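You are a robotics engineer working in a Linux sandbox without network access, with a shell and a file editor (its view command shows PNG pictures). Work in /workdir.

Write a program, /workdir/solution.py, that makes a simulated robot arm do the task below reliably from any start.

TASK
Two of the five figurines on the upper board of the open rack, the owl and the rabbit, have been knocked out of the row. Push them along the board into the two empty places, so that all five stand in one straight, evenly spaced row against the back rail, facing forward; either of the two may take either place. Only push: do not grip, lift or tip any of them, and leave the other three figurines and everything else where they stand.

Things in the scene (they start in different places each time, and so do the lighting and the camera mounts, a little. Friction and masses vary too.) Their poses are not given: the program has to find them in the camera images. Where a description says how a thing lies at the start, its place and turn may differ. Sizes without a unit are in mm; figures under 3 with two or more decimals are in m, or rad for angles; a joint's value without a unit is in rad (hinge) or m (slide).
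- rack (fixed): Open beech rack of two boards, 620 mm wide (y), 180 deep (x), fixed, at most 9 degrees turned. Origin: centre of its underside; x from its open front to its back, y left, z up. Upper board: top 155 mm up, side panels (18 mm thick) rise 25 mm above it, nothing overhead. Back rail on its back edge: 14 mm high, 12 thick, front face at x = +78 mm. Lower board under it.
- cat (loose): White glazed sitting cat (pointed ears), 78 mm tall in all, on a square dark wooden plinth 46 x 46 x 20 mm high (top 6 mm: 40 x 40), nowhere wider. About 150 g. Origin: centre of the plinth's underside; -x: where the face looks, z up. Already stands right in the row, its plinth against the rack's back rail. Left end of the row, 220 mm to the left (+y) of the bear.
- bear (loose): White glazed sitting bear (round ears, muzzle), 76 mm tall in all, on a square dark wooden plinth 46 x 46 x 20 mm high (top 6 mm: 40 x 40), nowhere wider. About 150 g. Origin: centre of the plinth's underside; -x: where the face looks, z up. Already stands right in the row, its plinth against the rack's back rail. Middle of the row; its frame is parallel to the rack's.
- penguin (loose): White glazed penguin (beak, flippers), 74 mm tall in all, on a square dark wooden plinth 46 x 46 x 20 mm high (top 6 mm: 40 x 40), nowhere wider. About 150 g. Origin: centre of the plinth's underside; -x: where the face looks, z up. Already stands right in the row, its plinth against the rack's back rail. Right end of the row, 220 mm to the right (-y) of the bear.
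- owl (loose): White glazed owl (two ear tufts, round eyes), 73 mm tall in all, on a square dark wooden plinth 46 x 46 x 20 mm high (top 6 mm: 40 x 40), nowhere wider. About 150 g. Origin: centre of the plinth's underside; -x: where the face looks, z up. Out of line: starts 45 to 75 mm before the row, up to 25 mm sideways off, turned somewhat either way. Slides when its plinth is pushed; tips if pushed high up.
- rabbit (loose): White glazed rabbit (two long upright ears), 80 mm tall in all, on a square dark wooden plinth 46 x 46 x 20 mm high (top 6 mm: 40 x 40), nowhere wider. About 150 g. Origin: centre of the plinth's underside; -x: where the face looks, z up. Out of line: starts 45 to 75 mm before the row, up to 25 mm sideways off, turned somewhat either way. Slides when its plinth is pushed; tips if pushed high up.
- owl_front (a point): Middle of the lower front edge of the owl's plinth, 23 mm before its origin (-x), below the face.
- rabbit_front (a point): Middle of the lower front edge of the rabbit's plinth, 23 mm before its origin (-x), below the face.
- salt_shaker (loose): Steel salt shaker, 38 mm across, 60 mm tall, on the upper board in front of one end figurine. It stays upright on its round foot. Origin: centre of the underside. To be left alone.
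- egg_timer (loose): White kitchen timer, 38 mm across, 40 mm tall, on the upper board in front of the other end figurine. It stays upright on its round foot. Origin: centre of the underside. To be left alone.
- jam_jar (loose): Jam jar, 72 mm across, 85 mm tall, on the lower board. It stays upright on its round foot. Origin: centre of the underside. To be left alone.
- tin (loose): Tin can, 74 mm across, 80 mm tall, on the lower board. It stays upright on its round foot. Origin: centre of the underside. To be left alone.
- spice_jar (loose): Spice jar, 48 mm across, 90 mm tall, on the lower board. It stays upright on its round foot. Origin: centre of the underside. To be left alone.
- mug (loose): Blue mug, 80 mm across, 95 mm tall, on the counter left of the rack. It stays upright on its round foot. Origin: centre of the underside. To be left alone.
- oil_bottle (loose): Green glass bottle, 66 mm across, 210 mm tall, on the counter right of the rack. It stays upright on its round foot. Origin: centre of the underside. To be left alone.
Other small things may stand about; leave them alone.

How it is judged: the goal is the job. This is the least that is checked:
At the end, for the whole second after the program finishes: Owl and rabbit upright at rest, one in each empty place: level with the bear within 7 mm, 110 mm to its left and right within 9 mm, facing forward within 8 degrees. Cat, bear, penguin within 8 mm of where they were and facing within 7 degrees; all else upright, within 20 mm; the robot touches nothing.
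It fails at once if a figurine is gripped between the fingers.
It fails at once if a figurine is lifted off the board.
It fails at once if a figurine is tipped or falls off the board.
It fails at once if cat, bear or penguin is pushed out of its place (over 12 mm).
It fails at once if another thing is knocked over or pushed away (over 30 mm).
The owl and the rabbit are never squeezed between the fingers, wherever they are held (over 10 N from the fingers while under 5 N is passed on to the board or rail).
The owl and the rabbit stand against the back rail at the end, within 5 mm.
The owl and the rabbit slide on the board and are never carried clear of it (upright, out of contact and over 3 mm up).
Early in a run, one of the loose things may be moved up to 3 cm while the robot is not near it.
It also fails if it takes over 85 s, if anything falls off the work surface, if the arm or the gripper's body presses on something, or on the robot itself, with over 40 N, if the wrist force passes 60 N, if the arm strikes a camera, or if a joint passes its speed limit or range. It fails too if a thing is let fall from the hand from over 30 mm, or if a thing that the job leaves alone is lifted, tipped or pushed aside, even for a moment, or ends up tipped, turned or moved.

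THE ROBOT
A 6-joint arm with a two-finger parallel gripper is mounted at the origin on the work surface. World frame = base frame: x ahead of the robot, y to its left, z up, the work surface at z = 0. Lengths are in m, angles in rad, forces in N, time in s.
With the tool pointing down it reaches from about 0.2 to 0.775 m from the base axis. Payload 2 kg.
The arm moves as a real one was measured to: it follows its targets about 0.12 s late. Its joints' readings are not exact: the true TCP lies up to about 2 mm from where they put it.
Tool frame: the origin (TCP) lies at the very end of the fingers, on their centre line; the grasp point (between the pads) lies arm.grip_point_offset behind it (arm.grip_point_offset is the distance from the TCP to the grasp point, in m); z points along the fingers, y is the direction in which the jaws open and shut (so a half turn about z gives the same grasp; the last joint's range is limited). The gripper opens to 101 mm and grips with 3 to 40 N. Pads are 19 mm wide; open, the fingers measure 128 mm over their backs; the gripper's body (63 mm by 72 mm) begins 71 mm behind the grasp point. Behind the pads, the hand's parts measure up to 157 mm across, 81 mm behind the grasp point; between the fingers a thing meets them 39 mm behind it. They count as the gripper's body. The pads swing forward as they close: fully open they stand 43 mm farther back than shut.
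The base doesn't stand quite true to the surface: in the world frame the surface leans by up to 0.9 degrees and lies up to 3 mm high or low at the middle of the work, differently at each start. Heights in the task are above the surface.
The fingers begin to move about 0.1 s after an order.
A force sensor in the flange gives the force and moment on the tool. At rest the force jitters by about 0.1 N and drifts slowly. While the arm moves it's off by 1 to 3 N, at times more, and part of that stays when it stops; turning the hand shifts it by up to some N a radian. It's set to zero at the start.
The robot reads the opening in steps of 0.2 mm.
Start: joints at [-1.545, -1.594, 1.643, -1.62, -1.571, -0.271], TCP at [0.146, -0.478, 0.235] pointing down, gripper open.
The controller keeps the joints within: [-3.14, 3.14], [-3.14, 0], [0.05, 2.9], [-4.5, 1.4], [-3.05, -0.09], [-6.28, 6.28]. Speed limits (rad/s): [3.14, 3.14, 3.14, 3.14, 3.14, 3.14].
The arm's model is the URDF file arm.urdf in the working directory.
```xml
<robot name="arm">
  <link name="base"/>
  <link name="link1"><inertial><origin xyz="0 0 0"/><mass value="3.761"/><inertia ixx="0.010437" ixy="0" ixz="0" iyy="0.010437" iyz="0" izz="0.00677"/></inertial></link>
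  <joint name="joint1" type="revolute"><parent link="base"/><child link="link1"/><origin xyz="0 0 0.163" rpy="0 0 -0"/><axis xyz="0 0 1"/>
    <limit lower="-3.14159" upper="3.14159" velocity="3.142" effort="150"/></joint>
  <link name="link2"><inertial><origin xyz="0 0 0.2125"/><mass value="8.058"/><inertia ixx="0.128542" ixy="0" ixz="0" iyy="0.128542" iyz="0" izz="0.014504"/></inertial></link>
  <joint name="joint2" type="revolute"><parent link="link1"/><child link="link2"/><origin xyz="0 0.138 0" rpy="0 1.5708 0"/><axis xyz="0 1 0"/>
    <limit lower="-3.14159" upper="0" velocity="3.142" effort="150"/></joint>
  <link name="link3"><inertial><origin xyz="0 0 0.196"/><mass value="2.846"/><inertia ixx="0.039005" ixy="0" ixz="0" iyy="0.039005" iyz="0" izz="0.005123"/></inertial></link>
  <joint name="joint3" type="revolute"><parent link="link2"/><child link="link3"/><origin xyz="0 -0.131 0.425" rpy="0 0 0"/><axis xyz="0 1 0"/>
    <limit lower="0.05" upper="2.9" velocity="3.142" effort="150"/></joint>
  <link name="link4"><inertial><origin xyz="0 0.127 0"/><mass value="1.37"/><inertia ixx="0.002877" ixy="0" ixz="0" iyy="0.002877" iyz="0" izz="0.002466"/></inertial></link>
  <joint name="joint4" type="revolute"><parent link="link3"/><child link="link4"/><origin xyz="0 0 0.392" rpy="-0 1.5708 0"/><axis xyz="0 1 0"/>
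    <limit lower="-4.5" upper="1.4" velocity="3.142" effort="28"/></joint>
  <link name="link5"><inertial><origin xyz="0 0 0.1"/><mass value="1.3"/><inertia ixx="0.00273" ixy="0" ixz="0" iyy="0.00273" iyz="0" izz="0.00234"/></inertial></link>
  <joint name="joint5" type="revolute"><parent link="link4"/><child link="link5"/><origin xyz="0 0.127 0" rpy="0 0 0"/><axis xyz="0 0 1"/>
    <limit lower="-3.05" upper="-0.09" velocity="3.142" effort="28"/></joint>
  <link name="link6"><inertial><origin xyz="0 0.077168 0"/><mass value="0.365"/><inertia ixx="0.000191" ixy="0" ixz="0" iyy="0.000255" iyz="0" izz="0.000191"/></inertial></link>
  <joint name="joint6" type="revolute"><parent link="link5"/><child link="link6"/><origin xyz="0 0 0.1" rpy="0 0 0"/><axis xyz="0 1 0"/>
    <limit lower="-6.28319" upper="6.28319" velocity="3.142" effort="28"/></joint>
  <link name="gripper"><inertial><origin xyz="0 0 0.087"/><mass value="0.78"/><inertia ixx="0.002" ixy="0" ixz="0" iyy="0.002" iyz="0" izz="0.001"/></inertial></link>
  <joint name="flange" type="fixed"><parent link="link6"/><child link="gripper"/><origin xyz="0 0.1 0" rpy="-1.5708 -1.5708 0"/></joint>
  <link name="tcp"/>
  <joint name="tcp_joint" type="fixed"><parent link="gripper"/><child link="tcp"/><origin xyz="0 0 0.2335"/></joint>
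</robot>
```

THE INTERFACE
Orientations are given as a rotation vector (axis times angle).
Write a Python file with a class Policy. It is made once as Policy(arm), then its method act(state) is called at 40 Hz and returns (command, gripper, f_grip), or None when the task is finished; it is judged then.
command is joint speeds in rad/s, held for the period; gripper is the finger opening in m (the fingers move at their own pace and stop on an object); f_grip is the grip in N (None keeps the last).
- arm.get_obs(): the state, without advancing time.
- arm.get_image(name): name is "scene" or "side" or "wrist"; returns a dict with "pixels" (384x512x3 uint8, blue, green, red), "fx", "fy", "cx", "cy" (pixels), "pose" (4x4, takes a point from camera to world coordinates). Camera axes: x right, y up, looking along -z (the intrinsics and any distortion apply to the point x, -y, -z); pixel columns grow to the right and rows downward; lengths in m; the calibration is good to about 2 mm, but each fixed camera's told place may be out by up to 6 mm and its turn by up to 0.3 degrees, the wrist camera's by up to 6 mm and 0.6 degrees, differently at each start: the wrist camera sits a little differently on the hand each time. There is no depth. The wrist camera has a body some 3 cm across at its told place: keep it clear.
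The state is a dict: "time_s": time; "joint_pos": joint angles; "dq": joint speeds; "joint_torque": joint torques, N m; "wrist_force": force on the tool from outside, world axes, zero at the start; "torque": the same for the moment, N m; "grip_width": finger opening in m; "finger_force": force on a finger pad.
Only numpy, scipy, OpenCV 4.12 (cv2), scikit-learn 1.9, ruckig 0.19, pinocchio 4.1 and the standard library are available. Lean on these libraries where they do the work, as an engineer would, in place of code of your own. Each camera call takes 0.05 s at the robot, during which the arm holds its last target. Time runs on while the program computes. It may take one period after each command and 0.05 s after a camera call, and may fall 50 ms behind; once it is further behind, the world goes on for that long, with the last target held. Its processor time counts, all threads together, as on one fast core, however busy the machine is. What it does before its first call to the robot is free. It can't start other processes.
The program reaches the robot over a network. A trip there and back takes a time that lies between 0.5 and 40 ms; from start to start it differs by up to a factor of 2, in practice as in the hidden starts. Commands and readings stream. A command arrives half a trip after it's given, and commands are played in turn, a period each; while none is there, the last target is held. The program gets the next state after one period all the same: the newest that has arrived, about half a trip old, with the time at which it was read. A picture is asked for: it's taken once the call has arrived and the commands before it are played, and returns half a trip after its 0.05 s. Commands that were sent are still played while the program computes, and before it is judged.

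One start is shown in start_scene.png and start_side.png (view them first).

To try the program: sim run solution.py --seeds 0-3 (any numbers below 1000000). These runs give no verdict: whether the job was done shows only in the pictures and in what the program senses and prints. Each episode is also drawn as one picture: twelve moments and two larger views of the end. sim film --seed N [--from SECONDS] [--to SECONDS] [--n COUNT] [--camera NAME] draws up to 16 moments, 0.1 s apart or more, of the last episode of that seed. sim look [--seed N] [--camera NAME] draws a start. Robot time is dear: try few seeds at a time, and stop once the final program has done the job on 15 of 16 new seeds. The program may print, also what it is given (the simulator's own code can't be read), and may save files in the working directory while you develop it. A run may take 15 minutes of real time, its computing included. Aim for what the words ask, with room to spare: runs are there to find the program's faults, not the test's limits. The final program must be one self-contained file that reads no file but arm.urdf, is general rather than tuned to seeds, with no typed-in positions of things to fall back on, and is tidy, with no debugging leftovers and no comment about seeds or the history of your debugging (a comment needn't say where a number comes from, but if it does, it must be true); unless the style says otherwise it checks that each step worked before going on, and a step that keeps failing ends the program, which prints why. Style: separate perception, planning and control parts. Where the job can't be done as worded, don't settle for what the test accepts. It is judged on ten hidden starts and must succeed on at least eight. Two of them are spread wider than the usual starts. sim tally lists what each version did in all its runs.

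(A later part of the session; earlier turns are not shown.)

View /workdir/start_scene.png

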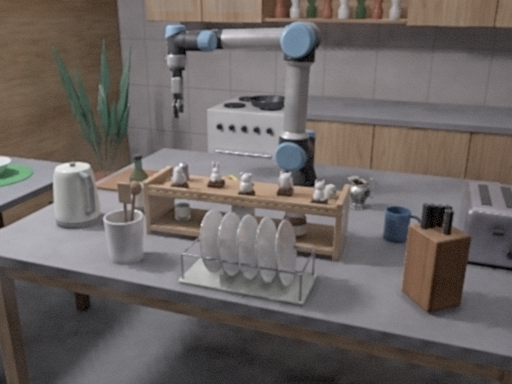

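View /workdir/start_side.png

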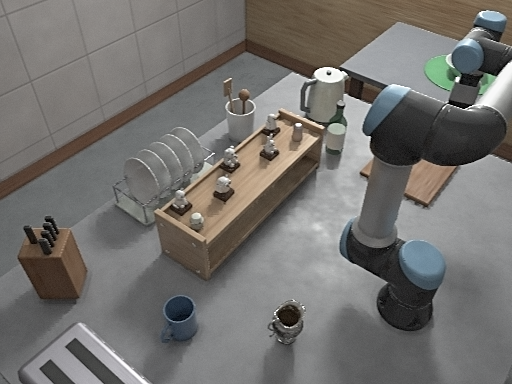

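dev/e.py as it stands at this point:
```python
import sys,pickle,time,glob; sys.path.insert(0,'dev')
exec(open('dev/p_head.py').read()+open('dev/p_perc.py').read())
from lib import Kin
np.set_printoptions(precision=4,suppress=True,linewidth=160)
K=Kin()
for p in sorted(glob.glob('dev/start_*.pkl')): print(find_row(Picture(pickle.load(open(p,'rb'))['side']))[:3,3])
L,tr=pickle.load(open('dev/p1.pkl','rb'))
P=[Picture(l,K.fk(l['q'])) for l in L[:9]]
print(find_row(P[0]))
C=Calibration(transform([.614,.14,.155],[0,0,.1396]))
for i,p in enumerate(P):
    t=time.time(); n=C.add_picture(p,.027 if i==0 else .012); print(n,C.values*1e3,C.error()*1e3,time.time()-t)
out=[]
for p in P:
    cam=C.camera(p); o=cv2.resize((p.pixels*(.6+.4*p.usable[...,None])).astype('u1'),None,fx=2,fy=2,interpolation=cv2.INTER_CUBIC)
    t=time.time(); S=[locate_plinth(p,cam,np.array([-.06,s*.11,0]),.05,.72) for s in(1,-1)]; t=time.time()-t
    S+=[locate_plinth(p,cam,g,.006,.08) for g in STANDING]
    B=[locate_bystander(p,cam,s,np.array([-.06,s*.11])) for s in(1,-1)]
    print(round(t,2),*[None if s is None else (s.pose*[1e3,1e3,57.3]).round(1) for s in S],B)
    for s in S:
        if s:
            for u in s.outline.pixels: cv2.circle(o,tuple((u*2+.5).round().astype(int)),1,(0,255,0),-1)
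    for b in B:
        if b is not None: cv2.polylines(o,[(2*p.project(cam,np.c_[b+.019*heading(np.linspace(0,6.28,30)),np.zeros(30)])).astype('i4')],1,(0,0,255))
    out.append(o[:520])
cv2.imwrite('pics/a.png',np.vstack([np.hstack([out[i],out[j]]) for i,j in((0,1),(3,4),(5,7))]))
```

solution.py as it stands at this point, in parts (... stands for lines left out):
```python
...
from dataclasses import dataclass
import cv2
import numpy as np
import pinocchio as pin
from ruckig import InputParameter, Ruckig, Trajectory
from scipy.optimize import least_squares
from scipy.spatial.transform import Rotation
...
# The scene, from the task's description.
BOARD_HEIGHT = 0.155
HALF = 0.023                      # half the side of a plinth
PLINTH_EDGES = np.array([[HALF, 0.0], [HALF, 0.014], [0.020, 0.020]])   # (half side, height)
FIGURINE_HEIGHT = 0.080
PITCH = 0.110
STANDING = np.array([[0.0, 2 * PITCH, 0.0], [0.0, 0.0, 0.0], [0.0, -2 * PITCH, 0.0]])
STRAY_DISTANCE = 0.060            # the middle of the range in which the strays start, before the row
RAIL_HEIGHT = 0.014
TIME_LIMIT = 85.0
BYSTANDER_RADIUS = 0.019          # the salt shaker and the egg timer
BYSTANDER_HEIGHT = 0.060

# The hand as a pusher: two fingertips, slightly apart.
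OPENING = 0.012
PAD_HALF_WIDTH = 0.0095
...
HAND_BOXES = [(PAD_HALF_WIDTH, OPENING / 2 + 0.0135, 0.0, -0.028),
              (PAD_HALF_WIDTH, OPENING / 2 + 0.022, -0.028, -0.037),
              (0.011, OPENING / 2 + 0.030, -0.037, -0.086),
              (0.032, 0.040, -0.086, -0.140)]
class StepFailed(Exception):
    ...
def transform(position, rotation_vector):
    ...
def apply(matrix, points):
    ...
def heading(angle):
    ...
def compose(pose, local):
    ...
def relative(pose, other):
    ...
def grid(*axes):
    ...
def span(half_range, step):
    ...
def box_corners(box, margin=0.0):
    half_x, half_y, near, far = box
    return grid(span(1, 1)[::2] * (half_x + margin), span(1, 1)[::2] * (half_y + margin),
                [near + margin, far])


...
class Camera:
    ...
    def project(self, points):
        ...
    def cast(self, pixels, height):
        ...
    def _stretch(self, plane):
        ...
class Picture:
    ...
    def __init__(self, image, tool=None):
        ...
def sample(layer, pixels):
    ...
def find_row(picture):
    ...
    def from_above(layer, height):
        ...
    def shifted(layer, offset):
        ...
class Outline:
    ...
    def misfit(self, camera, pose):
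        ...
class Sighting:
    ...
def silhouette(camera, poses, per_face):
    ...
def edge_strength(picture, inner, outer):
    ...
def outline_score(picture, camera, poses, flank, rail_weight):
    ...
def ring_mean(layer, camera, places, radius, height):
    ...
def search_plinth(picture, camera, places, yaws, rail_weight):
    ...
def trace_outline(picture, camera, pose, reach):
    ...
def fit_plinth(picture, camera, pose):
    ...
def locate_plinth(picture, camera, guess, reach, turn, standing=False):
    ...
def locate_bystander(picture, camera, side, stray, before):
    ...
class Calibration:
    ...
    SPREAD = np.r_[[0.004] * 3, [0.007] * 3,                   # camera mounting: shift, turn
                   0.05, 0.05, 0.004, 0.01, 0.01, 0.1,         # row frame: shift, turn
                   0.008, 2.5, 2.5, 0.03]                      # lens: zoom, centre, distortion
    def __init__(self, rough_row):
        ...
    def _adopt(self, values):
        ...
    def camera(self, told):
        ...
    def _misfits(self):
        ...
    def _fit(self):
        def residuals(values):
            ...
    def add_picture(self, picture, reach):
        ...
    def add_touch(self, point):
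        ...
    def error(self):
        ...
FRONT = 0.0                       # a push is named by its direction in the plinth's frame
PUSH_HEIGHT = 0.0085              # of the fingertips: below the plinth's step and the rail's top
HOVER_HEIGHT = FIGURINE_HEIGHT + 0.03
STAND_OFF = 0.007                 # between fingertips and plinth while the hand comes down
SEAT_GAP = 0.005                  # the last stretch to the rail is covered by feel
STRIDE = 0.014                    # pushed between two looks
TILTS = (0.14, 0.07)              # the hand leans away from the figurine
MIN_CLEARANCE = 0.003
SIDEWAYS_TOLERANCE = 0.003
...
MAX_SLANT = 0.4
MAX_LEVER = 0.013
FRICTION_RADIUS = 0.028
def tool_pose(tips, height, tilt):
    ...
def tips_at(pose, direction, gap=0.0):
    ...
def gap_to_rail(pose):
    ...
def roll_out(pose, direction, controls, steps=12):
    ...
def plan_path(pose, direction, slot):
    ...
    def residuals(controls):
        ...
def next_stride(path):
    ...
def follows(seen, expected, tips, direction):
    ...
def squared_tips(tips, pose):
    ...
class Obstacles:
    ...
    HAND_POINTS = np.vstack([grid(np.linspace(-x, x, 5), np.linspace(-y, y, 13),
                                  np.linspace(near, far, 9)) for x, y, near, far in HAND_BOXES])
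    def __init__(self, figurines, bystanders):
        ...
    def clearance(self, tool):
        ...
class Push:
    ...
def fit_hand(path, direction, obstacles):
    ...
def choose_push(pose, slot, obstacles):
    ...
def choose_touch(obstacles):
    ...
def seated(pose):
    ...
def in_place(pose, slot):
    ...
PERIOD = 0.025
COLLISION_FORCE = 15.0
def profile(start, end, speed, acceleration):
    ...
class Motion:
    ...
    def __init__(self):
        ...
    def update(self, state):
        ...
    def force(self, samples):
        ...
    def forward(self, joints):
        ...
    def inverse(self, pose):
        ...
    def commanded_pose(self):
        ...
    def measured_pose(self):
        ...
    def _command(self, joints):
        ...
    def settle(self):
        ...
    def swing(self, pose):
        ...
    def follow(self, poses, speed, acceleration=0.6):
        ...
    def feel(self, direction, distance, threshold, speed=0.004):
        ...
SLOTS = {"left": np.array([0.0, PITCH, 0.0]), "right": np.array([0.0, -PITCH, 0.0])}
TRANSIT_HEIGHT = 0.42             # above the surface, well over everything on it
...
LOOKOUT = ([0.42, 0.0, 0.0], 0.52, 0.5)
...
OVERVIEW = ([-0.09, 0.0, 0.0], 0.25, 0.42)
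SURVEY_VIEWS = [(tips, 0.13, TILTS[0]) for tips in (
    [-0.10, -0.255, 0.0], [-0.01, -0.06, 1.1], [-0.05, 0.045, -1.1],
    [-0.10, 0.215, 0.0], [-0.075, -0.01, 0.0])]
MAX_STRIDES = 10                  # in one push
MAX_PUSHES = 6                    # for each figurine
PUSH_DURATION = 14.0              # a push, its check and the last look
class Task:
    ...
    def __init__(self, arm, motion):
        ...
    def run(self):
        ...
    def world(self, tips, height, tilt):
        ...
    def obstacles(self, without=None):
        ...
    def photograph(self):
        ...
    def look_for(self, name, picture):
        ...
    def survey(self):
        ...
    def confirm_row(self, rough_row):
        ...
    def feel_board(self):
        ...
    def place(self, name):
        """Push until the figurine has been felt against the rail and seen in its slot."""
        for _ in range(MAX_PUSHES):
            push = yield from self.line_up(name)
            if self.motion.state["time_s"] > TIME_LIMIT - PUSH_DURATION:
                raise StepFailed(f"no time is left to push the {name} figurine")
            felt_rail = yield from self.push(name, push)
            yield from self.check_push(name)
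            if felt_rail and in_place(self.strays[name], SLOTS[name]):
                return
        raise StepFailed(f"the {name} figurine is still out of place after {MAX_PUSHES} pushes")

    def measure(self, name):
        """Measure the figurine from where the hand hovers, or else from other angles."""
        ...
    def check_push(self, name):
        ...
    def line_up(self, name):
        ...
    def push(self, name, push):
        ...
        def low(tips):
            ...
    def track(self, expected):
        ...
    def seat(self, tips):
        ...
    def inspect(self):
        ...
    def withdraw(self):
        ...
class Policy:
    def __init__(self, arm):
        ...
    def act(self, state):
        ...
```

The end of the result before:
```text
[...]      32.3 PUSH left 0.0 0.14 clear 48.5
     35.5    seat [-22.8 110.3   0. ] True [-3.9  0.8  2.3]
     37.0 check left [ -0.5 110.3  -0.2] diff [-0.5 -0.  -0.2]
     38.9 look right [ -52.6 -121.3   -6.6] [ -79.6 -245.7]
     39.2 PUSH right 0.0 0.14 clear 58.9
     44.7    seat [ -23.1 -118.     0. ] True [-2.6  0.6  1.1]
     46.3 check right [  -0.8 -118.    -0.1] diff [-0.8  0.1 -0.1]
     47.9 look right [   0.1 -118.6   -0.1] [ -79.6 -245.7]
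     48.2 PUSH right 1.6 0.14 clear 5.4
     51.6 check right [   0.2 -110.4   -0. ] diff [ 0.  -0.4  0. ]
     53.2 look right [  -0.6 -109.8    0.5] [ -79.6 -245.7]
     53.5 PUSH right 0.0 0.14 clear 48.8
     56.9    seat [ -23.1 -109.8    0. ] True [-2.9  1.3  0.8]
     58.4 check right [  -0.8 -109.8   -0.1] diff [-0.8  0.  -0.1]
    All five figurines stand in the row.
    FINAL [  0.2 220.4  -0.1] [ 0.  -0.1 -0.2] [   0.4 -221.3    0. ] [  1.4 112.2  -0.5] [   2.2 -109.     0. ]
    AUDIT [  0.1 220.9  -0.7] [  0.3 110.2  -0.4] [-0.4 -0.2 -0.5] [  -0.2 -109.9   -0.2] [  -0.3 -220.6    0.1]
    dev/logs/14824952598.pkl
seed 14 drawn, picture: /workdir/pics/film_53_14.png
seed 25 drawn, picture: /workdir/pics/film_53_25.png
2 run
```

```bash
cd /workdir; python - <<'E'
def rep(s,a,b):
    assert a in s,a
    return s.replace(a,b)
r=open('dev/p_rest.py').read()
r=rep(r,"""in_place(self.strays[name], SLOTS[name]):
                return
""","""in_place(self.strays[name], SLOTS[name]):
                _, sideways, turn = self.strays[name] - SLOTS[name]
                print(f"The {name} figurine is against the rail, {1000 * sideways:+.1f} mm "
                      f"sideways and {np.degrees(turn):+.1f} degrees off.")
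                return
""")
open('dev/p_rest.py','w').write(r)
h=open('dev/p_head.py').read()
h=rep(h,'''    return grid(span(1, 1)[::2] * (half_x + margin), span(1, 1)[::2] * (half_y + margin),
                [near + margin, far])''','''    both = np.array([-1, 1])
    return grid(both * (half_x + margin), both * (half_y + margin), [near + margin, far])''')
h=rep(h,"            # the middle of the range in which the strays start, before the row","            # a stray starts about this far before the row")
open('dev/p_head.py','w').write(h)
E
cat dev/p_head.py dev/p_perc.py dev/p_rest.py > solution.py; awk 'length>100{print FNR": "length}' solution.py; cat solution.py | sed -n '1,330p'
```

```bash
cd /workdir; sed -n '330,$p' solution.py
```

```text
123: 103
344: 103
450: 104
467: 104
621: 104
689: 102
696: 101
702: 102
775: 101
"""Push the two stray figurines into the gaps of the row on the rack.

Perception  finds the row, refines the wrist camera's mounting and measures the plinths.
Planning    finds two-fingertip pushes that a plinth follows without slipping.
Control     moves the arm smoothly and watches the wrist force.
Task        ties them together and checks every step.

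The row frame has its origin under the bear, on the board: x to the rail, y left, z up.
A planar pose is (x, y, yaw) in that frame. Units are m, rad, s and N.
"""
from dataclasses import dataclass

import cv2
import numpy as np
import pinocchio as pin
from ruckig import InputParameter, Ruckig, Trajectory
from scipy.optimize import least_squares
from scipy.spatial.transform import Rotation

cv2.setNumThreads(1)

# The scene, from the task's description.
BOARD_HEIGHT = 0.155
HALF = 0.023                      # half the side of a plinth
PLINTH_EDGES = np.array([[HALF, 0.0], [HALF, 0.014], [0.020, 0.020]])   # (half side, height)
FIGURINE_HEIGHT = 0.080
PITCH = 0.110
STANDING = np.array([[0.0, 2 * PITCH, 0.0], [0.0, 0.0, 0.0], [0.0, -2 * PITCH, 0.0]])
STRAY_DISTANCE = 0.060            # a stray starts about this far before the row
RAIL_HEIGHT = 0.014
TIME_LIMIT = 85.0
BYSTANDER_RADIUS = 0.019          # the salt shaker and the egg timer
BYSTANDER_HEIGHT = 0.060

# The hand as a pusher: two fingertips, slightly apart.
OPENING = 0.012
PAD_HALF_WIDTH = 0.0095
# Boxes round the pads, the tapers, the links and the body, in the tool frame:
# (half size in x, half size in y, near z, far z).
HAND_BOXES = [(PAD_HALF_WIDTH, OPENING / 2 + 0.0135, 0.0, -0.028),
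              (PAD_HALF_WIDTH, OPENING / 2 + 0.022, -0.028, -0.037),
              (0.011, OPENING / 2 + 0.030, -0.037, -0.086),
              (0.032, 0.040, -0.086, -0.140)]


class StepFailed(Exception):
    """A step did not work and the task cannot go on."""


def transform(position, rotation_vector):
    matrix = np.eye(4)
    matrix[:3, :3] = Rotation.from_rotvec(rotation_vector).as_matrix()
    matrix[:3, 3] = position
    return matrix


def apply(matrix, points):
    return points @ matrix[:3, :3].T + matrix[:3, 3]


def heading(angle):
    return np.stack([np.cos(angle), np.sin(angle)], -1)


def compose(pose, local):
    """The planar pose `local`, given relative to `pose`, in the frame of `pose`'s parent."""
    c, s = np.cos(pose[2]), np.sin(pose[2])
    return pose + np.array([c * local[0] - s * local[1], s * local[0] + c * local[1], local[2]])


def relative(pose, other):
    """The planar pose `other` as seen from `pose`."""
    return compose(np.array([0.0, 0.0, -pose[2]]), other - pose) + [0.0, 0.0, pose[2]]


def grid(*axes):
    return np.stack(np.meshgrid(*axes, indexing="ij"), -1).reshape(-1, len(axes))


def span(half_range, step):
    count = int(round(half_range / step))
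    return np.arange(-count, count + 1) * step


def box_corners(box, margin=0.0):
    half_x, half_y, near, far = box
    both = np.array([-1, 1])
    return grid(both * (half_x + margin), both * (half_y + margin), [near + margin, far])


# ----------------------------------------------------------------------------- perception

@dataclass
class Camera:
    """A pinhole camera with a little radial distortion."""
    pose: np.ndarray
    focal: np.ndarray
    centre: np.ndarray
    distortion: float = 0.0

    def project(self, points):
        local = (points - self.pose[:3, 3]) @ self.pose[:3, :3]
        plane = local[..., :2] / -local[..., 2:]
        return self.centre + self.focal * plane * self._stretch(plane)

    def cast(self, pixels, height):
        """Where the rays through `pixels` meet the plane z = `height`."""
        plane = (pixels - self.centre) / self.focal
        plane = plane / self._stretch(plane / self._stretch(plane))
        rays = np.c_[plane, -np.ones(len(plane))] @ self.pose[:3, :3].T
        return self.pose[:2, 3] + rays[:, :2] * ((height - self.pose[2, 3]) / rays[:, 2])[:, None]

    def _stretch(self, plane):
        return 1 + self.distortion * np.minimum(np.sum(plane ** 2, -1, keepdims=True), 1.5)


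class Picture:
    """A camera image as maps of what is brown, grey and dark. The hand is masked out."""

    def __init__(self, image, tool=None):
        self.told = Camera(np.array(image["pose"]), np.array([image["fx"], -image["fy"]]),
                           np.array([image["cx"], image["cy"]]))
        blue, _, red = cv2.split(cv2.GaussianBlur(image["pixels"].astype(np.float32), (0, 0), 0.7) + 4)
        self.usable = np.ones_like(red)
        for box in HAND_BOXES if tool is not None else ():
            outline = self.told.project(apply(tool, box_corners(box, margin=0.005)))
            cv2.fillConvexPoly(self.usable, cv2.convexHull(outline.astype(np.int32)), 0.0)
        self.red = red
        self.brown = self.usable * np.clip(((red - blue) / (red + blue) - 0.09) / 0.07, 0, 1)
        self.grey = self.usable - self.brown
        wood_level = float(np.sum(red * self.brown) / (np.sum(self.brown) + 1)) + 1
        self.dark = self.brown * np.clip((0.85 - red / wood_level) / 0.3, 0, 1)


def sample(layer, pixels):
    """Values of `layer` at `pixels` (rows x columns x 2); zero outside the image."""
    return cv2.remap(layer, pixels.astype(np.float32), None, cv2.INTER_LINEAR)


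def find_row(picture):
    """Rough row frame, from the pattern of all five figurines. None if it is not there."""
    step = 0.002
    xs, ys = np.arange(0.25, 0.85, step), np.arange(-0.6, 0.6, step)

    def from_above(layer, height):
        points = grid(xs, ys, [BOARD_HEIGHT + height]).reshape(len(xs), len(ys), 3)
        return sample(layer, picture.told.project(points))

    def shifted(layer, offset):
        matrix = np.array([[1, 0, -offset[1] / step], [0, 1, -offset[0] / step]])
        return cv2.warpAffine(layer, matrix, layer.shape[::-1])

    red, brown = from_above(picture.red, 0.01), from_above(picture.brown, 0.01)
    background = cv2.medianBlur(np.clip(red, 1, 255).astype(np.uint8), 51).astype(np.float32)
    dark = np.clip((0.85 - red / background) / 0.35, 0, 1) * from_above(picture.usable, 0.01)
    body = cv2.blur(from_above(picture.grey, FIGURINE_HEIGHT / 2), (11, 11))
    wood = cv2.blur(brown * (1 - dark), (51, 51))
    figurine = np.sqrt(np.maximum(cv2.blur(dark, (23, 23)) * body, 0)) * wood
    stray = cv2.dilate(figurine, np.ones((41, 41)))
    best_score, row = 0.06 ** 5, None
    for yaw in np.radians(span(12, 1.0)):
        ahead, left = heading(yaw + np.array([0, np.pi / 2]))
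        score = figurine.copy()
        for side in (1, -1):
            score *= shifted(figurine, side * 2 * PITCH * left)
            score *= shifted(stray, side * PITCH * left - STRAY_DISTANCE * ahead)
        i, j = np.unravel_index(score.argmax(), score.shape)
        if score[i, j] > best_score:
            best_score, row = score[i, j], transform([xs[i], ys[j], BOARD_HEIGHT], [0, 0, yaw])
    return row


@dataclass
class Outline:
    """Pixels on a plinth's outline, each with the edge of the model that it lies on."""
    pixels: np.ndarray
    face: np.ndarray              # direction of the face's normal, in the plinth's frame
    half: np.ndarray
    height: np.ndarray
    weight: np.ndarray

    def misfit(self, camera, pose):
        """Weighted distances to the model's edges."""
        points = camera.cast(self.pixels, self.height)
        distance = np.sum((points - pose[:2]) * heading(pose[2] + self.face), -1) - self.half
        return distance * self.weight


@dataclass
class Sighting:
    pose: np.ndarray
    outline: Outline


def silhouette(camera, poses, per_face):
    """Points on the outline that plinths at `poses` show to the camera, with outward normals."""
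    eye = camera.pose[:3, 3]
    face = np.repeat(np.arange(4) * np.pi / 2, per_face)
    along = np.tile(np.linspace(-0.92, 0.92, per_face), 4)
    normal = heading(poses[:, 2:] + face)
    ahead = np.sum((eye[:2] - poses[:, None, :2]) * normal, -1, keepdims=True)
    outermost = np.argmax((PLINTH_EDGES[:, 0] - ahead) / (eye[2] - PLINTH_EDGES[:, 1]), -1)
    half, height = np.moveaxis(PLINTH_EDGES[outermost], -1, 0)
    tangent = normal[..., ::-1] * [-1, 1]
    flat = poses[:, None, :2] + half[..., None] * (normal + along[:, None] * tangent)
    return np.dstack([flat, height]), np.dstack([normal, 0 * height]), face, half


def edge_strength(picture, inner, outer):
    """0 to 1: how much the pixel pairs look like dark plinth inside and light wood outside."""
    contrast = np.log((sample(picture.red, outer) + 1) / (sample(picture.red, inner) + 1))
    return (sample(picture.dark, inner) * sample(picture.brown, outer)
            * np.clip((contrast - 0.1) / 0.5, 0, 1))


def outline_score(picture, camera, poses, flank, rail_weight):
    """The mean edge strength round plinths at `poses`, sampled `flank` inside and outside."""
    points, normal, _, _ = silhouette(camera, poses, 12)
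    inner, outer = (camera.project(points + offset * normal) for offset in (-flank, flank))
    at_rail = (np.abs(points[..., 0] - HALF) < 0.004) & (normal[..., 0] > 0.9)
    return np.mean(edge_strength(picture, inner, outer) * np.where(at_rail, rail_weight, 1.0), 1)


def ring_mean(layer, camera, places, radius, height):
    """The mean of `layer` along a level circle round each of `places`."""
    flat = places[:, None] + radius * heading(np.linspace(0, 2 * np.pi, 12, endpoint=False))
    points = np.dstack([flat, np.full(flat.shape[:2], height)])
    return sample(layer, camera.project(points)).mean(1)


def search_plinth(picture, camera, places, yaws, rail_weight):
    """The pose that best explains a white body on a dark square; None without a white body."""
    body = ring_mean(picture.grey, camera, places, 0.009, FIGURINE_HEIGHT / 2)
    if body.max() < 0.5:
        return None
    body -= ring_mean(picture.grey, camera, places, 0.030, FIGURINE_HEIGHT / 2)
    likely = np.argsort(-body)[:120]
    poses = np.c_[np.repeat(places[likely], len(yaws), 0), np.tile(yaws, len(likely))]
    score = (outline_score(picture, camera, poses, 0.002, rail_weight)
             + 0.3 * np.repeat(body[likely], len(yaws)))
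    # The plinth's own edges are sharper than those of the shadow round it.
    poses = poses[score.argmax()] + grid(span(0.003, 0.001), span(0.003, 0.001), span(0.09, 0.03))
    return poses[np.argmax(sum(outline_score(picture, camera, poses, flank, rail_weight)
                               for flank in (0.001, 0.002)))]


def trace_outline(picture, camera, pose, reach):
    """The plinth's edges in the picture, within `reach` of where `pose` puts them."""
    step, flank = 0.00025, 6
    points, normal, face, half = (part[0] if part.ndim > 1 else part
                                  for part in silhouette(camera, pose[None], 24))
    offsets = span(reach + flank * step, step)
    pixels = camera.project(points[:, None] + offsets[:, None] * normal[:, None])
    strength = edge_strength(picture, pixels[:, :-2 * flank], pixels[:, 2 * flank:])
    shade = np.log(sample(picture.red, pixels) + 1)
    slope = (np.roll(shade, -2, 1) - np.roll(shade, 2, 1))[:, flank:-flank]
    rows, peak = np.arange(len(slope)), np.argmax(slope * (strength > 0.1), 1)
    before, at, after = (slope[rows, np.clip(peak + k, 0, slope.shape[1] - 1)] for k in (-1, 0, 1))
    good = (strength[rows, peak] > 0.15) & (at > before) & (at > after)
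    # A side face mirrors the board: the more of it shows, the vaguer is its lower edge.
    to_eye = camera.pose[:3, 3] - points
    obliquity = np.maximum(np.sum(to_eye * normal, 1) / to_eye[:, 2], 0)
    weight = np.clip(1 - 3 * obliquity, 0.45, 1)
    return Outline(*(part[good] for part in
                     (pixels[rows, peak + flank], face, half, points[:, 2], weight)))


def fit_plinth(picture, camera, pose):
    """The plinth within a few millimetres of `pose`, or None if it is not clearly seen."""
    for edge_reach in (0.002, 0.0015):
        outline = trace_outline(picture, camera, pose, edge_reach)
        if len(outline.pixels) < 14:
            return None
        fit = least_squares(lambda p: outline.misfit(camera, p), pose, loss="cauchy",
                            f_scale=0.0004, x_scale=[1, 1, 1 / HALF])
        pose = fit.x
    # Edges in both directions are needed to fix the pose.
    faces = np.round(outline.face[np.abs(fit.fun) < 0.0008] / (np.pi / 2)).astype(int)
    support = np.bincount(faces % 2, minlength=2)
    return Sighting(pose, outline) if support.min() >= 6 and support.sum() >= 18 else None


def locate_plinth(picture, camera, guess, reach, turn, standing=False):
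    """The plinth within `reach` and `turn` of `guess`, or None if it is not clearly seen.

    The rail and its shadow look like a plinth's edge whether one stands there or not,
    so they count in full only for a figurine known to be `standing` in the row.
    """
    places = guess[:2] + grid(span(reach, 0.002), span(reach, 0.002))
    pose = search_plinth(picture, camera, places, guess[2] + span(turn, 0.06),
                         rail_weight=1.0 if standing else 0.15)
    return None if pose is None else fit_plinth(picture, camera, pose)


def locate_bystander(picture, camera, side, stray, before):
    """Where the shaker or timer at one end stands; `before`, the last estimate, if not seen.

    Its grey top is at one of two heights, so a picture only gives a stretch of a ray.
    The point of that stretch nearest to the last estimate is taken.
    """
    places = grid(np.arange(-0.135, -0.040, 0.002), side * np.arange(0.170, 0.275, 0.002))
    places = places[np.linalg.norm(places - stray[:2], axis=1) > 2 * HALF]
    top = BYSTANDER_HEIGHT - 0.005
    score = (ring_mean(picture.grey, camera, places, 0.008, top)
             * ring_mean(picture.brown, camera, places, 0.024, top))
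    best = places[[score.argmax()]]
    if score.max() < 0.65 or ring_mean(picture.usable, camera, best, 0.028, top)[0] < 0.95:
        return before
    near_best = np.linalg.norm(places - best, axis=1) < BYSTANDER_RADIUS
    high = places[near_best & (score > score.max() - 0.1)].mean(0)
    if before is None:
        return high
    drop = (high - camera.pose[:2, 3]) * 0.035 / (camera.pose[2, 3] - top)
    return high + drop * np.clip((before - high) @ drop / (drop @ drop + 1e-12), 0, 1)


class Calibration:
    """The row frame and the wrist camera's errors, fitted to the three standing figurines."""

    SPREAD = np.r_[[0.004] * 3, [0.007] * 3,                   # camera mounting: shift, turn
                   0.05, 0.05, 0.004, 0.01, 0.01, 0.1,         # row frame: shift, turn
                   0.008, 2.5, 2.5, 0.03]                      # lens: zoom, centre, distortion

    def __init__(self, rough_row):
        self.rough_row = rough_row
        self.views = []           # (camera as told, [(standing pose, its outline), ...])
        self.touches = []
        self._adopt(np.zeros(len(self.SPREAD)))

    def _adopt(self, values):
```

```text
    def _adopt(self, values):
        self.values = values
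        self.mounting = transform(values[0:3], values[3:6])
        self.row = self.rough_row @ transform(values[6:9], values[9:12])
        self.to_row = np.linalg.inv(self.row)

    def camera(self, told):
        """The corrected wrist camera, in the row frame."""
        zoom, centre, distortion = self.values[12], self.values[13:15], self.values[15]
        return Camera(self.to_row @ told.pose @ self.mounting, told.focal * (1 + zoom),
                      told.centre + centre, distortion)

    def _misfits(self):
        return np.concatenate([np.zeros(0)] + [outline.misfit(self.camera(told), pose)
                                               for told, seen in self.views for pose, outline in seen])

    def _fit(self):
        def residuals(values):
            self._adopt(values)
            heights = np.array([apply(self.to_row, point)[2] for point in self.touches])
            return np.r_[values / self.SPREAD, np.arctan(self._misfits() / 0.002), heights / 0.0003]

        self._adopt(least_squares(residuals, self.values, x_scale=self.SPREAD, ftol=1e-4).x)

    def add_picture(self, picture, reach):
        """Use the standing figurines in the picture; returns how many were seen."""
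        camera = self.camera(picture.told)
        sightings = [(pose, locate_plinth(picture, camera, pose, reach, 0.06, standing=True))
                     for pose in STANDING]
        seen = [(pose, sighting.outline) for pose, sighting in sightings if sighting]
        self.views.append((picture.told, seen))
        self._fit()
        return len(seen)

    def add_touch(self, point):
        """Use a point, in the world frame, where a fingertip met the board."""
        self.touches.append(point)
        self._fit()

    def error(self):
        """Median distance between the outlines seen and the fitted model."""
        return np.median(np.abs(self._misfits()))


# ------------------------------------------------------------------------------- planning

FRONT = 0.0                       # a push is named by its direction in the plinth's frame
PUSH_HEIGHT = 0.0085              # of the fingertips: below the plinth's step and the rail's top
HOVER_HEIGHT = FIGURINE_HEIGHT + 0.03
STAND_OFF = 0.007                 # between fingertips and plinth while the hand comes down
SEAT_GAP = 0.005                  # the last stretch to the rail is covered by feel
STRIDE = 0.014                    # pushed between two looks
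TILTS = (0.14, 0.07)              # the hand leans away from the figurine
MIN_CLEARANCE = 0.003
SIDEWAYS_TOLERANCE = 0.003

# Quasi-static pushing: the plinth follows the fingertips as long as the force stays inside
# their friction cone and passes between them.
MAX_SLANT = 0.4
MAX_LEVER = 0.013
FRICTION_RADIUS = 0.028


def tool_pose(tips, height, tilt):
    """Tool pose in the row frame that puts the fingertips' leading edge at planar pose `tips`."""
    return (transform([tips[0], tips[1], height], [0, 0, tips[2]])
            @ transform([0, 0, 0], [0, -tilt, 0])
            @ transform([-PAD_HALF_WIDTH, 0, 0], [np.pi, 0, 0]))


def tips_at(pose, direction, gap=0.0):
    """Fingertips facing the plinth. On its sides they keep a little forward, off the rail."""
    shift = 0.0 if direction == FRONT else -0.002
    return compose(compose(pose, [shift, 0.0, direction]), [-HALF - gap, 0.0, 0.0])


def gap_to_rail(pose):
    return HALF - pose[..., 0] - HALF * np.abs(heading(pose[..., 2])).sum(-1)


def roll_out(pose, direction, controls, steps=12):
    """Plinth poses along a push. Controls: length, then slant and lever at its start and end."""
    length, slant, lever = (controls[0], np.linspace(*controls[1:3], steps),
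                            np.linspace(*controls[3:5], steps))
    step = length / steps
    turn = step * (MAX_LEVER * lever - HALF * MAX_SLANT * slant) / FRICTION_RADIUS ** 2
    along = pose[2] + direction + np.cumsum(turn) - turn / 2
    shift = step * (heading(along) + MAX_SLANT * slant[:, None] * heading(along + np.pi / 2))
    return pose + np.cumsum(np.vstack([np.zeros(3), np.c_[shift, turn]]), 0)


def plan_path(pose, direction, slot):
    """The gentlest path towards the slot: a front push to the rail, a side push into line."""
    if direction == FRONT:
        goal, slack = slot - [SEAT_GAP, 0, 0], [0.0003, 0.0004, 0.02]
    else:
        goal, slack = np.array([pose[0], slot[1], 0.0]), [0.005, 0.0004, 0.1]

    def residuals(controls):
        path = roll_out(pose, direction, controls)
        into_rail = np.minimum(gap_to_rail(path[1:]) - min(gap_to_rail(pose), 0.001), 0)
        return np.r_[(path[-1] - goal) / slack, controls[1:], into_rail / 0.0005]

    guess = np.r_[np.linalg.norm((goal - pose)[:2]) + 1e-4, np.zeros(4)]
    fit = least_squares(residuals, guess, bounds=([0, -1, -1, -1, -1], [0.3, 1, 1, 1, 1]),
                        x_scale=[0.02, 1, 1, 1, 1], max_nfev=25)
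    return roll_out(pose, direction, fit.x)


def next_stride(path):
    """The part of `path` to push before looking again, and whether it is the last."""
    travel = np.r_[0, np.cumsum(np.linalg.norm(np.diff(path[:, :2], axis=0), axis=1))]
    if travel[-1] < 1.4 * STRIDE:
        return path, True
    return path[:np.searchsorted(travel, STRIDE) + 1], False


def follows(seen, expected, tips, direction):
    """Whether the plinth went where it was pushed and still sits squarely before the tips."""
    askew = relative(tips_at(seen, direction), tips)
    return np.linalg.norm((seen - expected)[:2]) < 0.003 and np.all(np.abs(askew) < [0.003, 0.006, 0.1])


def squared_tips(tips, pose):
    """The fingertips parallel to the rail, backed off as far as that turn needs."""
    return np.array([tips[0] - HALF * abs(np.sin(tips[2])), pose[1], 0.0])


class Obstacles:
    """What the hand has to keep clear of on the board."""

    HAND_POINTS = np.vstack([grid(np.linspace(-x, x, 5), np.linspace(-y, y, 13),
                                  np.linspace(near, far, 9)) for x, y, near, far in HAND_BOXES])

    def __init__(self, figurines, bystanders):
        self.plinths = figurines
        self.columns = ([(pose[:2], HALF + 0.001, FIGURINE_HEIGHT) for pose in figurines]
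                        + [(place, BYSTANDER_RADIUS + 0.004, BYSTANDER_HEIGHT) for place in bystanders])

    def clearance(self, tool):
        points = apply(tool, self.HAND_POINTS)
        flat, z = points[:, :2], points[:, 2]
        gaps = [np.maximum(HALF - flat[:, 0], z - RAIL_HEIGHT)]
        for place, radius, height in self.columns:
            gaps.append(np.maximum(np.linalg.norm(flat - place, axis=1) - radius, z - height))
        for pose in self.plinths:
            local = (flat - pose[:2]) @ heading(pose[2] + np.array([0, np.pi / 2])).T
            gaps.append(np.maximum(np.abs(local).max(1) - HALF, z - PLINTH_EDGES[-1, 1]))
        return np.min(gaps)


@dataclass
class Push:
    direction: float
    tilt: float
    start: np.ndarray             # the fingertips' planar pose, standing off the plinth


def fit_hand(path, direction, obstacles):
    """The push along `path`, if there is room for the hand."""
    start = tips_at(path[0], direction, STAND_OFF)
    stations = [start] + [tips_at(pose, direction) for pose in path[::4]]
    for tilt in TILTS:
        if all(obstacles.clearance(tool_pose(tips, PUSH_HEIGHT, tilt)) > MIN_CLEARANCE
               for tips in stations):
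            return Push(direction, tilt, start)
    return None


def choose_push(pose, slot, obstacles):
    """From the front if that reaches the slot, otherwise first from the side."""
    front_path = plan_path(pose, FRONT, slot)
    miss = front_path[-1] - slot
    options = [(front_path, FRONT)]
    if abs(slot[1] - pose[1]) > SIDEWAYS_TOLERANCE:
        side = np.sign(slot[1] - pose[1]) * np.pi / 2
        sideways = [(plan_path(pose, side, slot), side)]
        if seated(pose):
            options = sideways
        elif abs(miss[1]) < 0.0015 and abs(miss[2]) < 0.08:
            options = options + sideways
        else:
            options = sideways + options
    return next(filter(None, (fit_hand(*option, obstacles) for option in options)), None)


def choose_touch(obstacles):
    """A free spot before the bear at which to feel for the board, or None."""
    spots = grid(np.arange(-0.11, -0.05, 0.015), span(0.03, 0.015), [0.0])
    room = [obstacles.clearance(tool_pose(spot, 0.0, TILTS[0])) for spot in spots]
    return spots[np.argmax(room)] if max(room) > 0.008 else None


def seated(pose):
    return abs(pose[0]) < 0.0025 and abs(pose[2]) < np.radians(3.5)


def in_place(pose, slot):
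    return seated(pose) and abs(pose[1] - slot[1]) <= SIDEWAYS_TOLERANCE


# -------------------------------------------------------------------------------- control

PERIOD = 0.025
COLLISION_FORCE = 15.0


def profile(start, end, speed, acceleration):
    """Jerk-limited straight motion from rest to rest, one sample a period."""
    size = len(start)
    request, trajectory = InputParameter(size), Trajectory(size)
    request.current_position, request.target_position = list(start), list(end)
    request.max_velocity = [speed] * size
    request.max_acceleration = [acceleration] * size
    request.max_jerk = [8 * acceleration] * size
    Ruckig(size).calculate(request, trajectory)
    for time in np.arange(PERIOD, trajectory.duration + PERIOD, PERIOD):
        yield np.array(trajectory.at_time(min(time, trajectory.duration))[0])


class Motion:
    """Arm motions, as generators of one joint-speed command a period. Poses are in the world."""

    def __init__(self):
        self.model = pin.buildModelFromUrdf("arm.urdf")
        self.data = self.model.createData()
        self.tcp = self.model.getFrameId("tcp")
        self.state = None
        self.target = None
        self.forces = []

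    def update(self, state):
        self.state = state
        self.forces = self.forces[-7:] + [np.array(state["wrist_force"])]
        if self.target is None:
            self.target = np.array(state["joint_pos"])

    def force(self, samples):
        return np.mean(self.forces[-samples:], 0)

    def forward(self, joints):
        pin.framesForwardKinematics(self.model, self.data, np.asarray(joints))
        return self.data.oMf[self.tcp].homogeneous.copy()

    def inverse(self, pose):
        joints = self.target.copy()
        for _ in range(60):
            now = self.forward(joints)
            error = np.r_[pose[:3, 3] - now[:3, 3], pin.log3(pose[:3, :3] @ now[:3, :3].T)]
            if np.abs(error).max() < 1e-6:
                if np.all((self.model.lowerPositionLimit + 0.1 < joints)
                          & (joints < self.model.upperPositionLimit - 0.1)):
                    return joints
                break
            jacobian = pin.computeFrameJacobian(self.model, self.data, joints, self.tcp,
                                                pin.LOCAL_WORLD_ALIGNED)
            step = np.linalg.lstsq(jacobian, error, rcond=None)[0]
            joints += step * min(1.0, 0.3 / np.abs(step).max())
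        raise StepFailed(f"the arm cannot reach {np.round(pose[:3, 3], 3)}")

    def commanded_pose(self):
        return self.forward(self.target)

    def measured_pose(self):
        return self.forward(self.state["joint_pos"])

    def _command(self, joints):
        speed = (joints - self.target) / PERIOD
        speed /= max(1.0, np.abs(speed).max() / 2.2)
        self.target = self.target + speed * PERIOD
        return speed

    def settle(self):
        """Wait until the arm has caught up with its target."""
        for tick in range(24):
            if tick >= 4 and np.abs(self.state["joint_pos"] - self.target).max() < 2e-4:
                return
            yield np.zeros(6)

    def swing(self, pose):
        """Free motion, straight in joint space."""
        start, end = self.target, self.inverse(pose)
        distance = np.abs(end - start).max() + 1e-9
        for (done,) in profile([0.0], [distance], 1.3, 3.0):
            yield self._command(start + (end - start) * done / distance)

    def follow(self, poses, speed, acceleration=0.6):
        """Move along straight lines through `poses`; fails if the hand runs into something."""
        poses = np.array([self.commanded_pose(), *poses])
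        shifts = np.diff(poses[:, :3, 3], axis=0)
        turns = np.array([pin.log3(a[:3, :3].T @ b[:3, :3]) for a, b in zip(poses, poses[1:])])
        lengths = np.maximum(np.linalg.norm(shifts, axis=1), 0.1 * np.linalg.norm(turns, axis=1)) + 1e-9
        ends = np.cumsum(lengths)
        rest = self.force(4)
        for (done,) in profile([0.0], ends[-1:], speed, acceleration):
            if np.linalg.norm(self.force(2) - rest) > COLLISION_FORCE:
                raise StepFailed("the hand ran into something")
            i = min(np.searchsorted(ends, done), len(ends) - 1)
            share = 1 - (ends[i] - done) / lengths[i]
            pose = poses[i] @ transform([0, 0, 0], share * turns[i])
            pose[:3, 3] += share * shifts[i]
            yield self._command(self.inverse(pose))

    def feel(self, direction, distance, threshold, speed=0.004):
        """Creep along `direction` until it resists; returns the tool's pose then, or None."""
        yield from self.settle()
        rest, pose = self.force(4), self.commanded_pose()
        for tick in range(int(distance / speed / PERIOD) + 8):
            if (rest - self.force(2)) @ direction > threshold:
                return self.measured_pose()
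            if tick * speed * PERIOD < distance:
                pose[:3, 3] += direction * speed * PERIOD
            yield self._command(self.inverse(pose))
        return None


# ----------------------------------------------------------------------------------- task

SLOTS = {"left": np.array([0.0, PITCH, 0.0]), "right": np.array([0.0, -PITCH, 0.0])}
TRANSIT_HEIGHT = 0.42             # above the surface, well over everything on it
# In the world frame: a wide look ahead of the robot, if the side camera does not show the row.
LOOKOUT = ([0.42, 0.0, 0.0], 0.52, 0.5)
# Views that measure the row and the camera's mounting: (fingertips' planar pose, height, tilt).
OVERVIEW = ([-0.09, 0.0, 0.0], 0.25, 0.42)
SURVEY_VIEWS = [(tips, 0.13, TILTS[0]) for tips in (
    [-0.10, -0.255, 0.0], [-0.01, -0.06, 1.1], [-0.05, 0.045, -1.1],
    [-0.10, 0.215, 0.0], [-0.075, -0.01, 0.0])]
MAX_STRIDES = 10                  # in one push
MAX_PUSHES = 6                    # for each figurine
PUSH_DURATION = 14.0              # a push, its check and the last look


class Task:
    """The steps of the job, as generators of joint-speed commands."""

    def __init__(self, arm, motion):
        self.arm = arm
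        self.motion = motion
        self.calibration = None
        self.strays = {}
        self.bystanders = {}

    def run(self):
        try:
            yield from self.survey()
            yield from self.feel_board()
            for name in SLOTS:
                yield from self.place(name)
            yield from self.inspect()
        except StepFailed as failure:
            print(f"Stopped: {failure}.")
            yield from self.withdraw()
        yield from self.motion.settle()

    def world(self, tips, height, tilt):
        return self.calibration.row @ tool_pose(tips, height, tilt)

    def obstacles(self, without=None):
        others = [pose for name, pose in self.strays.items() if name != without]
        return Obstacles([*STANDING, *others], [b for b in self.bystanders.values() if b is not None])

    def photograph(self):
        yield from self.motion.settle()
        return Picture(self.arm.get_image("wrist"), self.motion.measured_pose())

    def look_for(self, name, picture):
        """Search the whole stretch of board before a slot; returns whether the figurine was seen."""
        camera, slot = self.calibration.camera(picture.told), SLOTS[name]
        sighting = locate_plinth(picture, camera, slot - [STRAY_DISTANCE, 0, 0], 0.064, 0.75)
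        if sighting is not None:
            self.strays[name] = sighting.pose
        self.bystanders[name] = locate_bystander(
            picture, camera, np.sign(slot[1]), self.strays.get(name, slot), self.bystanders.get(name))
        return sighting is not None

    def survey(self):
        rough_row = find_row(Picture(self.arm.get_image("side")))
        raised = self.motion.commanded_pose()
        raised[2, 3] = TRANSIT_HEIGHT
        yield from self.motion.follow([raised], 0.4, 1.2)
        if rough_row is None or not (yield from self.confirm_row(rough_row)):
            yield from self.motion.swing(tool_pose(*LOOKOUT))
            rough_row = find_row((yield from self.photograph()))
            if rough_row is None or not (yield from self.confirm_row(rough_row)):
                raise StepFailed("the row of figurines was not found")
        seen = 0
        for view in SURVEY_VIEWS:
            yield from self.motion.swing(self.world(*view))
            picture = yield from self.photograph()
            seen += self.calibration.add_picture(picture, 0.014)
            for name in SLOTS:
                self.look_for(name, picture)
        if seen < 3 or self.calibration.error() > 0.0012:
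            raise StepFailed("the views of the row do not agree")
        if len(self.strays) < len(SLOTS):
            raise StepFailed("the owl and the rabbit were not both found")

    def confirm_row(self, rough_row):
        """Look at the row from above and start the calibration; returns whether it is there."""
        yield from self.motion.swing(rough_row @ tool_pose(*OVERVIEW))
        picture = yield from self.photograph()
        row = find_row(picture)
        if row is None:
            return False
        self.calibration = Calibration(row)
        if self.calibration.add_picture(picture, 0.024) < 2:
            return False
        for name in SLOTS:
            self.look_for(name, picture)
        return True

    def feel_board(self):
        """Pictures leave the board's height uncertain by millimetres; a touch settles it."""
        spot, tilt = choose_touch(self.obstacles()), TILTS[0]
        if spot is None:
            raise StepFailed("there is no room to feel for the board")
        hover = self.world(spot, HOVER_HEIGHT, tilt)
        yield from self.motion.follow([hover], 0.25)
        yield from self.motion.follow([self.world(spot, 0.007, tilt)], 0.2)
        touch = yield from self.motion.feel(np.array([0.0, 0.0, -1.0]), 0.016, 2.0)
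        if touch is None:
            raise StepFailed("the board is not where it was seen")
        self.calibration.add_touch(apply(touch, np.array([-PAD_HALF_WIDTH, 0.0, 0.0])))
        yield from self.motion.follow([hover], 0.25)

    def place(self, name):
        """Push until the figurine has been felt against the rail and seen in its slot."""
        for _ in range(MAX_PUSHES):
            push = yield from self.line_up(name)
            if self.motion.state["time_s"] > TIME_LIMIT - PUSH_DURATION:
                raise StepFailed(f"no time is left to push the {name} figurine")
            felt_rail = yield from self.push(name, push)
            yield from self.check_push(name)
            if felt_rail and in_place(self.strays[name], SLOTS[name]):
                _, sideways, turn = self.strays[name] - SLOTS[name]
                print(f"The {name} figurine is against the rail, {1000 * sideways:+.1f} mm "
                      f"sideways and {np.degrees(turn):+.1f} degrees off.")
                return
        raise StepFailed(f"the {name} figurine is still out of place after {MAX_PUSHES} pushes")

    def measure(self, name):
        """Measure the figurine from where the hand hovers, or else from other angles."""
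        for view in (None, (-0.09, 0.35), (-0.03, 0.1)):
            if view is not None:
                tips = self.strays[name] * [1, 1, 0] + [view[0], 0, 0]
                yield from self.motion.follow([self.world(tips, HOVER_HEIGHT + 0.03, view[1])], 0.15)
            if self.look_for(name, (yield from self.photograph())):
                return
        raise StepFailed(f"the {name} figurine cannot be seen")

    def check_push(self, name):
        """Measure the figurine where the hand left it; search for it if it is not there."""
        picture = yield from self.photograph()
        sighting = fit_plinth(picture, self.calibration.camera(picture.told), self.strays[name])
        if sighting is None:
            yield from self.measure(name)
        else:
            self.strays[name] = sighting.pose

    def line_up(self, name):
        """Hover over the start of the next push, once a fresh look has confirmed that push."""
        push = None
        for _ in range(4):
            previous = push
            push = choose_push(self.strays[name], SLOTS[name], self.obstacles(without=name))
            if push is None:
                raise StepFailed(f"there is no room to push the {name} figurine")
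            yield from self.motion.follow([self.world(push.start, HOVER_HEIGHT, push.tilt)], 0.2)
            if previous and np.linalg.norm((push.start - previous.start)[:2]) < 0.006:
                return push
            yield from self.measure(name)
        raise StepFailed(f"the {name} figurine is not seen in the same place twice")

    def push(self, name, push):
        """Come down, steer the plinth along, let go and rise; returns whether it met the rail."""
        def low(tips):
            return self.world(tips, PUSH_HEIGHT, push.tilt)

        slot, pose, tips = SLOTS[name], self.strays[name], push.start
        yield from self.motion.follow([low(tips)], 0.18)
        hold = relative(pose, tips_at(pose, push.direction))
        arrived = push.direction == FRONT and pose[0] > -SEAT_GAP
        for _ in range(MAX_STRIDES):
            if arrived:
                break
            path, arrived = next_stride(plan_path(pose, push.direction, slot))
            yield from self.motion.follow([low(compose(p, hold)) for p in path], 0.03, 0.2)
            pose, tips = path[-1], compose(path[-1], hold)
            if not arrived:
                seen = yield from self.track(pose)
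                if not follows(seen, pose, tips, push.direction):
                    break
                pose, hold = seen, relative(seen, tips)
        felt_rail = False
        if arrived and push.direction == FRONT:
            tips = squared_tips(tips, pose)
            yield from self.motion.follow([low(tips)], 0.02, 0.2)
            tips, felt_rail = yield from self.seat(tips)
            if felt_rail:
                pose = np.array([0.0, pose[1], 0.0])
        self.strays[name] = pose
        clear = compose(tips, [-0.005, 0.0, 0.0])
        yield from self.motion.follow([low(clear)], 0.05)
        yield from self.motion.follow([self.world(clear, HOVER_HEIGHT, push.tilt)], 0.25)
        return felt_rail

    def track(self, expected):
        """The pushed plinth's pose; the expected one while the figurine hides too much of it."""
        picture = yield from self.photograph()
        camera = self.calibration.camera(picture.told)
        sighting = (fit_plinth(picture, camera, expected)
                    or locate_plinth(picture, camera, expected, 0.006, 0.18))
        return sighting.pose if sighting else expected

    def seat(self, tips):
        """Press the plinth lightly against the rail, which squares it.

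        Returns the fingertips' new pose, and whether the rail was felt where it should be.
        """
        direction = self.calibration.row[:3, 0]
        start = self.motion.commanded_pose()[:3, 3]
        touch = yield from self.motion.feel(direction, -HALF - tips[0] + 0.005, 2.5)
        tips = tips + [(self.motion.commanded_pose()[:3, 3] - start) @ direction, 0.0, 0.0]
        return tips, touch is not None and tips[0] > -HALF - 0.003

    def inspect(self):
        """A last look at the whole row."""
        yield from self.motion.swing(self.world(*OVERVIEW))
        picture = yield from self.photograph()
        camera = self.calibration.camera(picture.told)
        for place in (*STANDING, *SLOTS.values()):
            sighting = locate_plinth(picture, camera, place, 0.02, 0.3, standing=True)
            if sighting is None or np.any(np.abs(sighting.pose - place) > [0.005, 0.007, 0.12]):
                raise StepFailed(f"the figurine at y = {place[1]:.2f} m does not look right")
        print("All five figurines stand in the row.")

    def withdraw(self):
        """Back off a little and rise clear of the figurines."""
        back = self.motion.commanded_pose()
        back[:2, 3] -= 0.003 * back[:2, 0]
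        up = back.copy()
        up[2, 3] = max(up[2, 3], BOARD_HEIGHT + HOVER_HEIGHT)
        try:
            yield from self.motion.settle()
            yield from self.motion.follow([back, up], 0.1)
        except StepFailed as failure:
            print(f"Could not withdraw: {failure}.")


class Policy:
    def __init__(self, arm):
        self.motion = Motion()
        self.steps = Task(arm, self.motion).run()

    def act(self, state):
        self.motion.update(state)
        command = next(self.steps, None)
        return None if command is None else (command, OPENING, 20.0)
```

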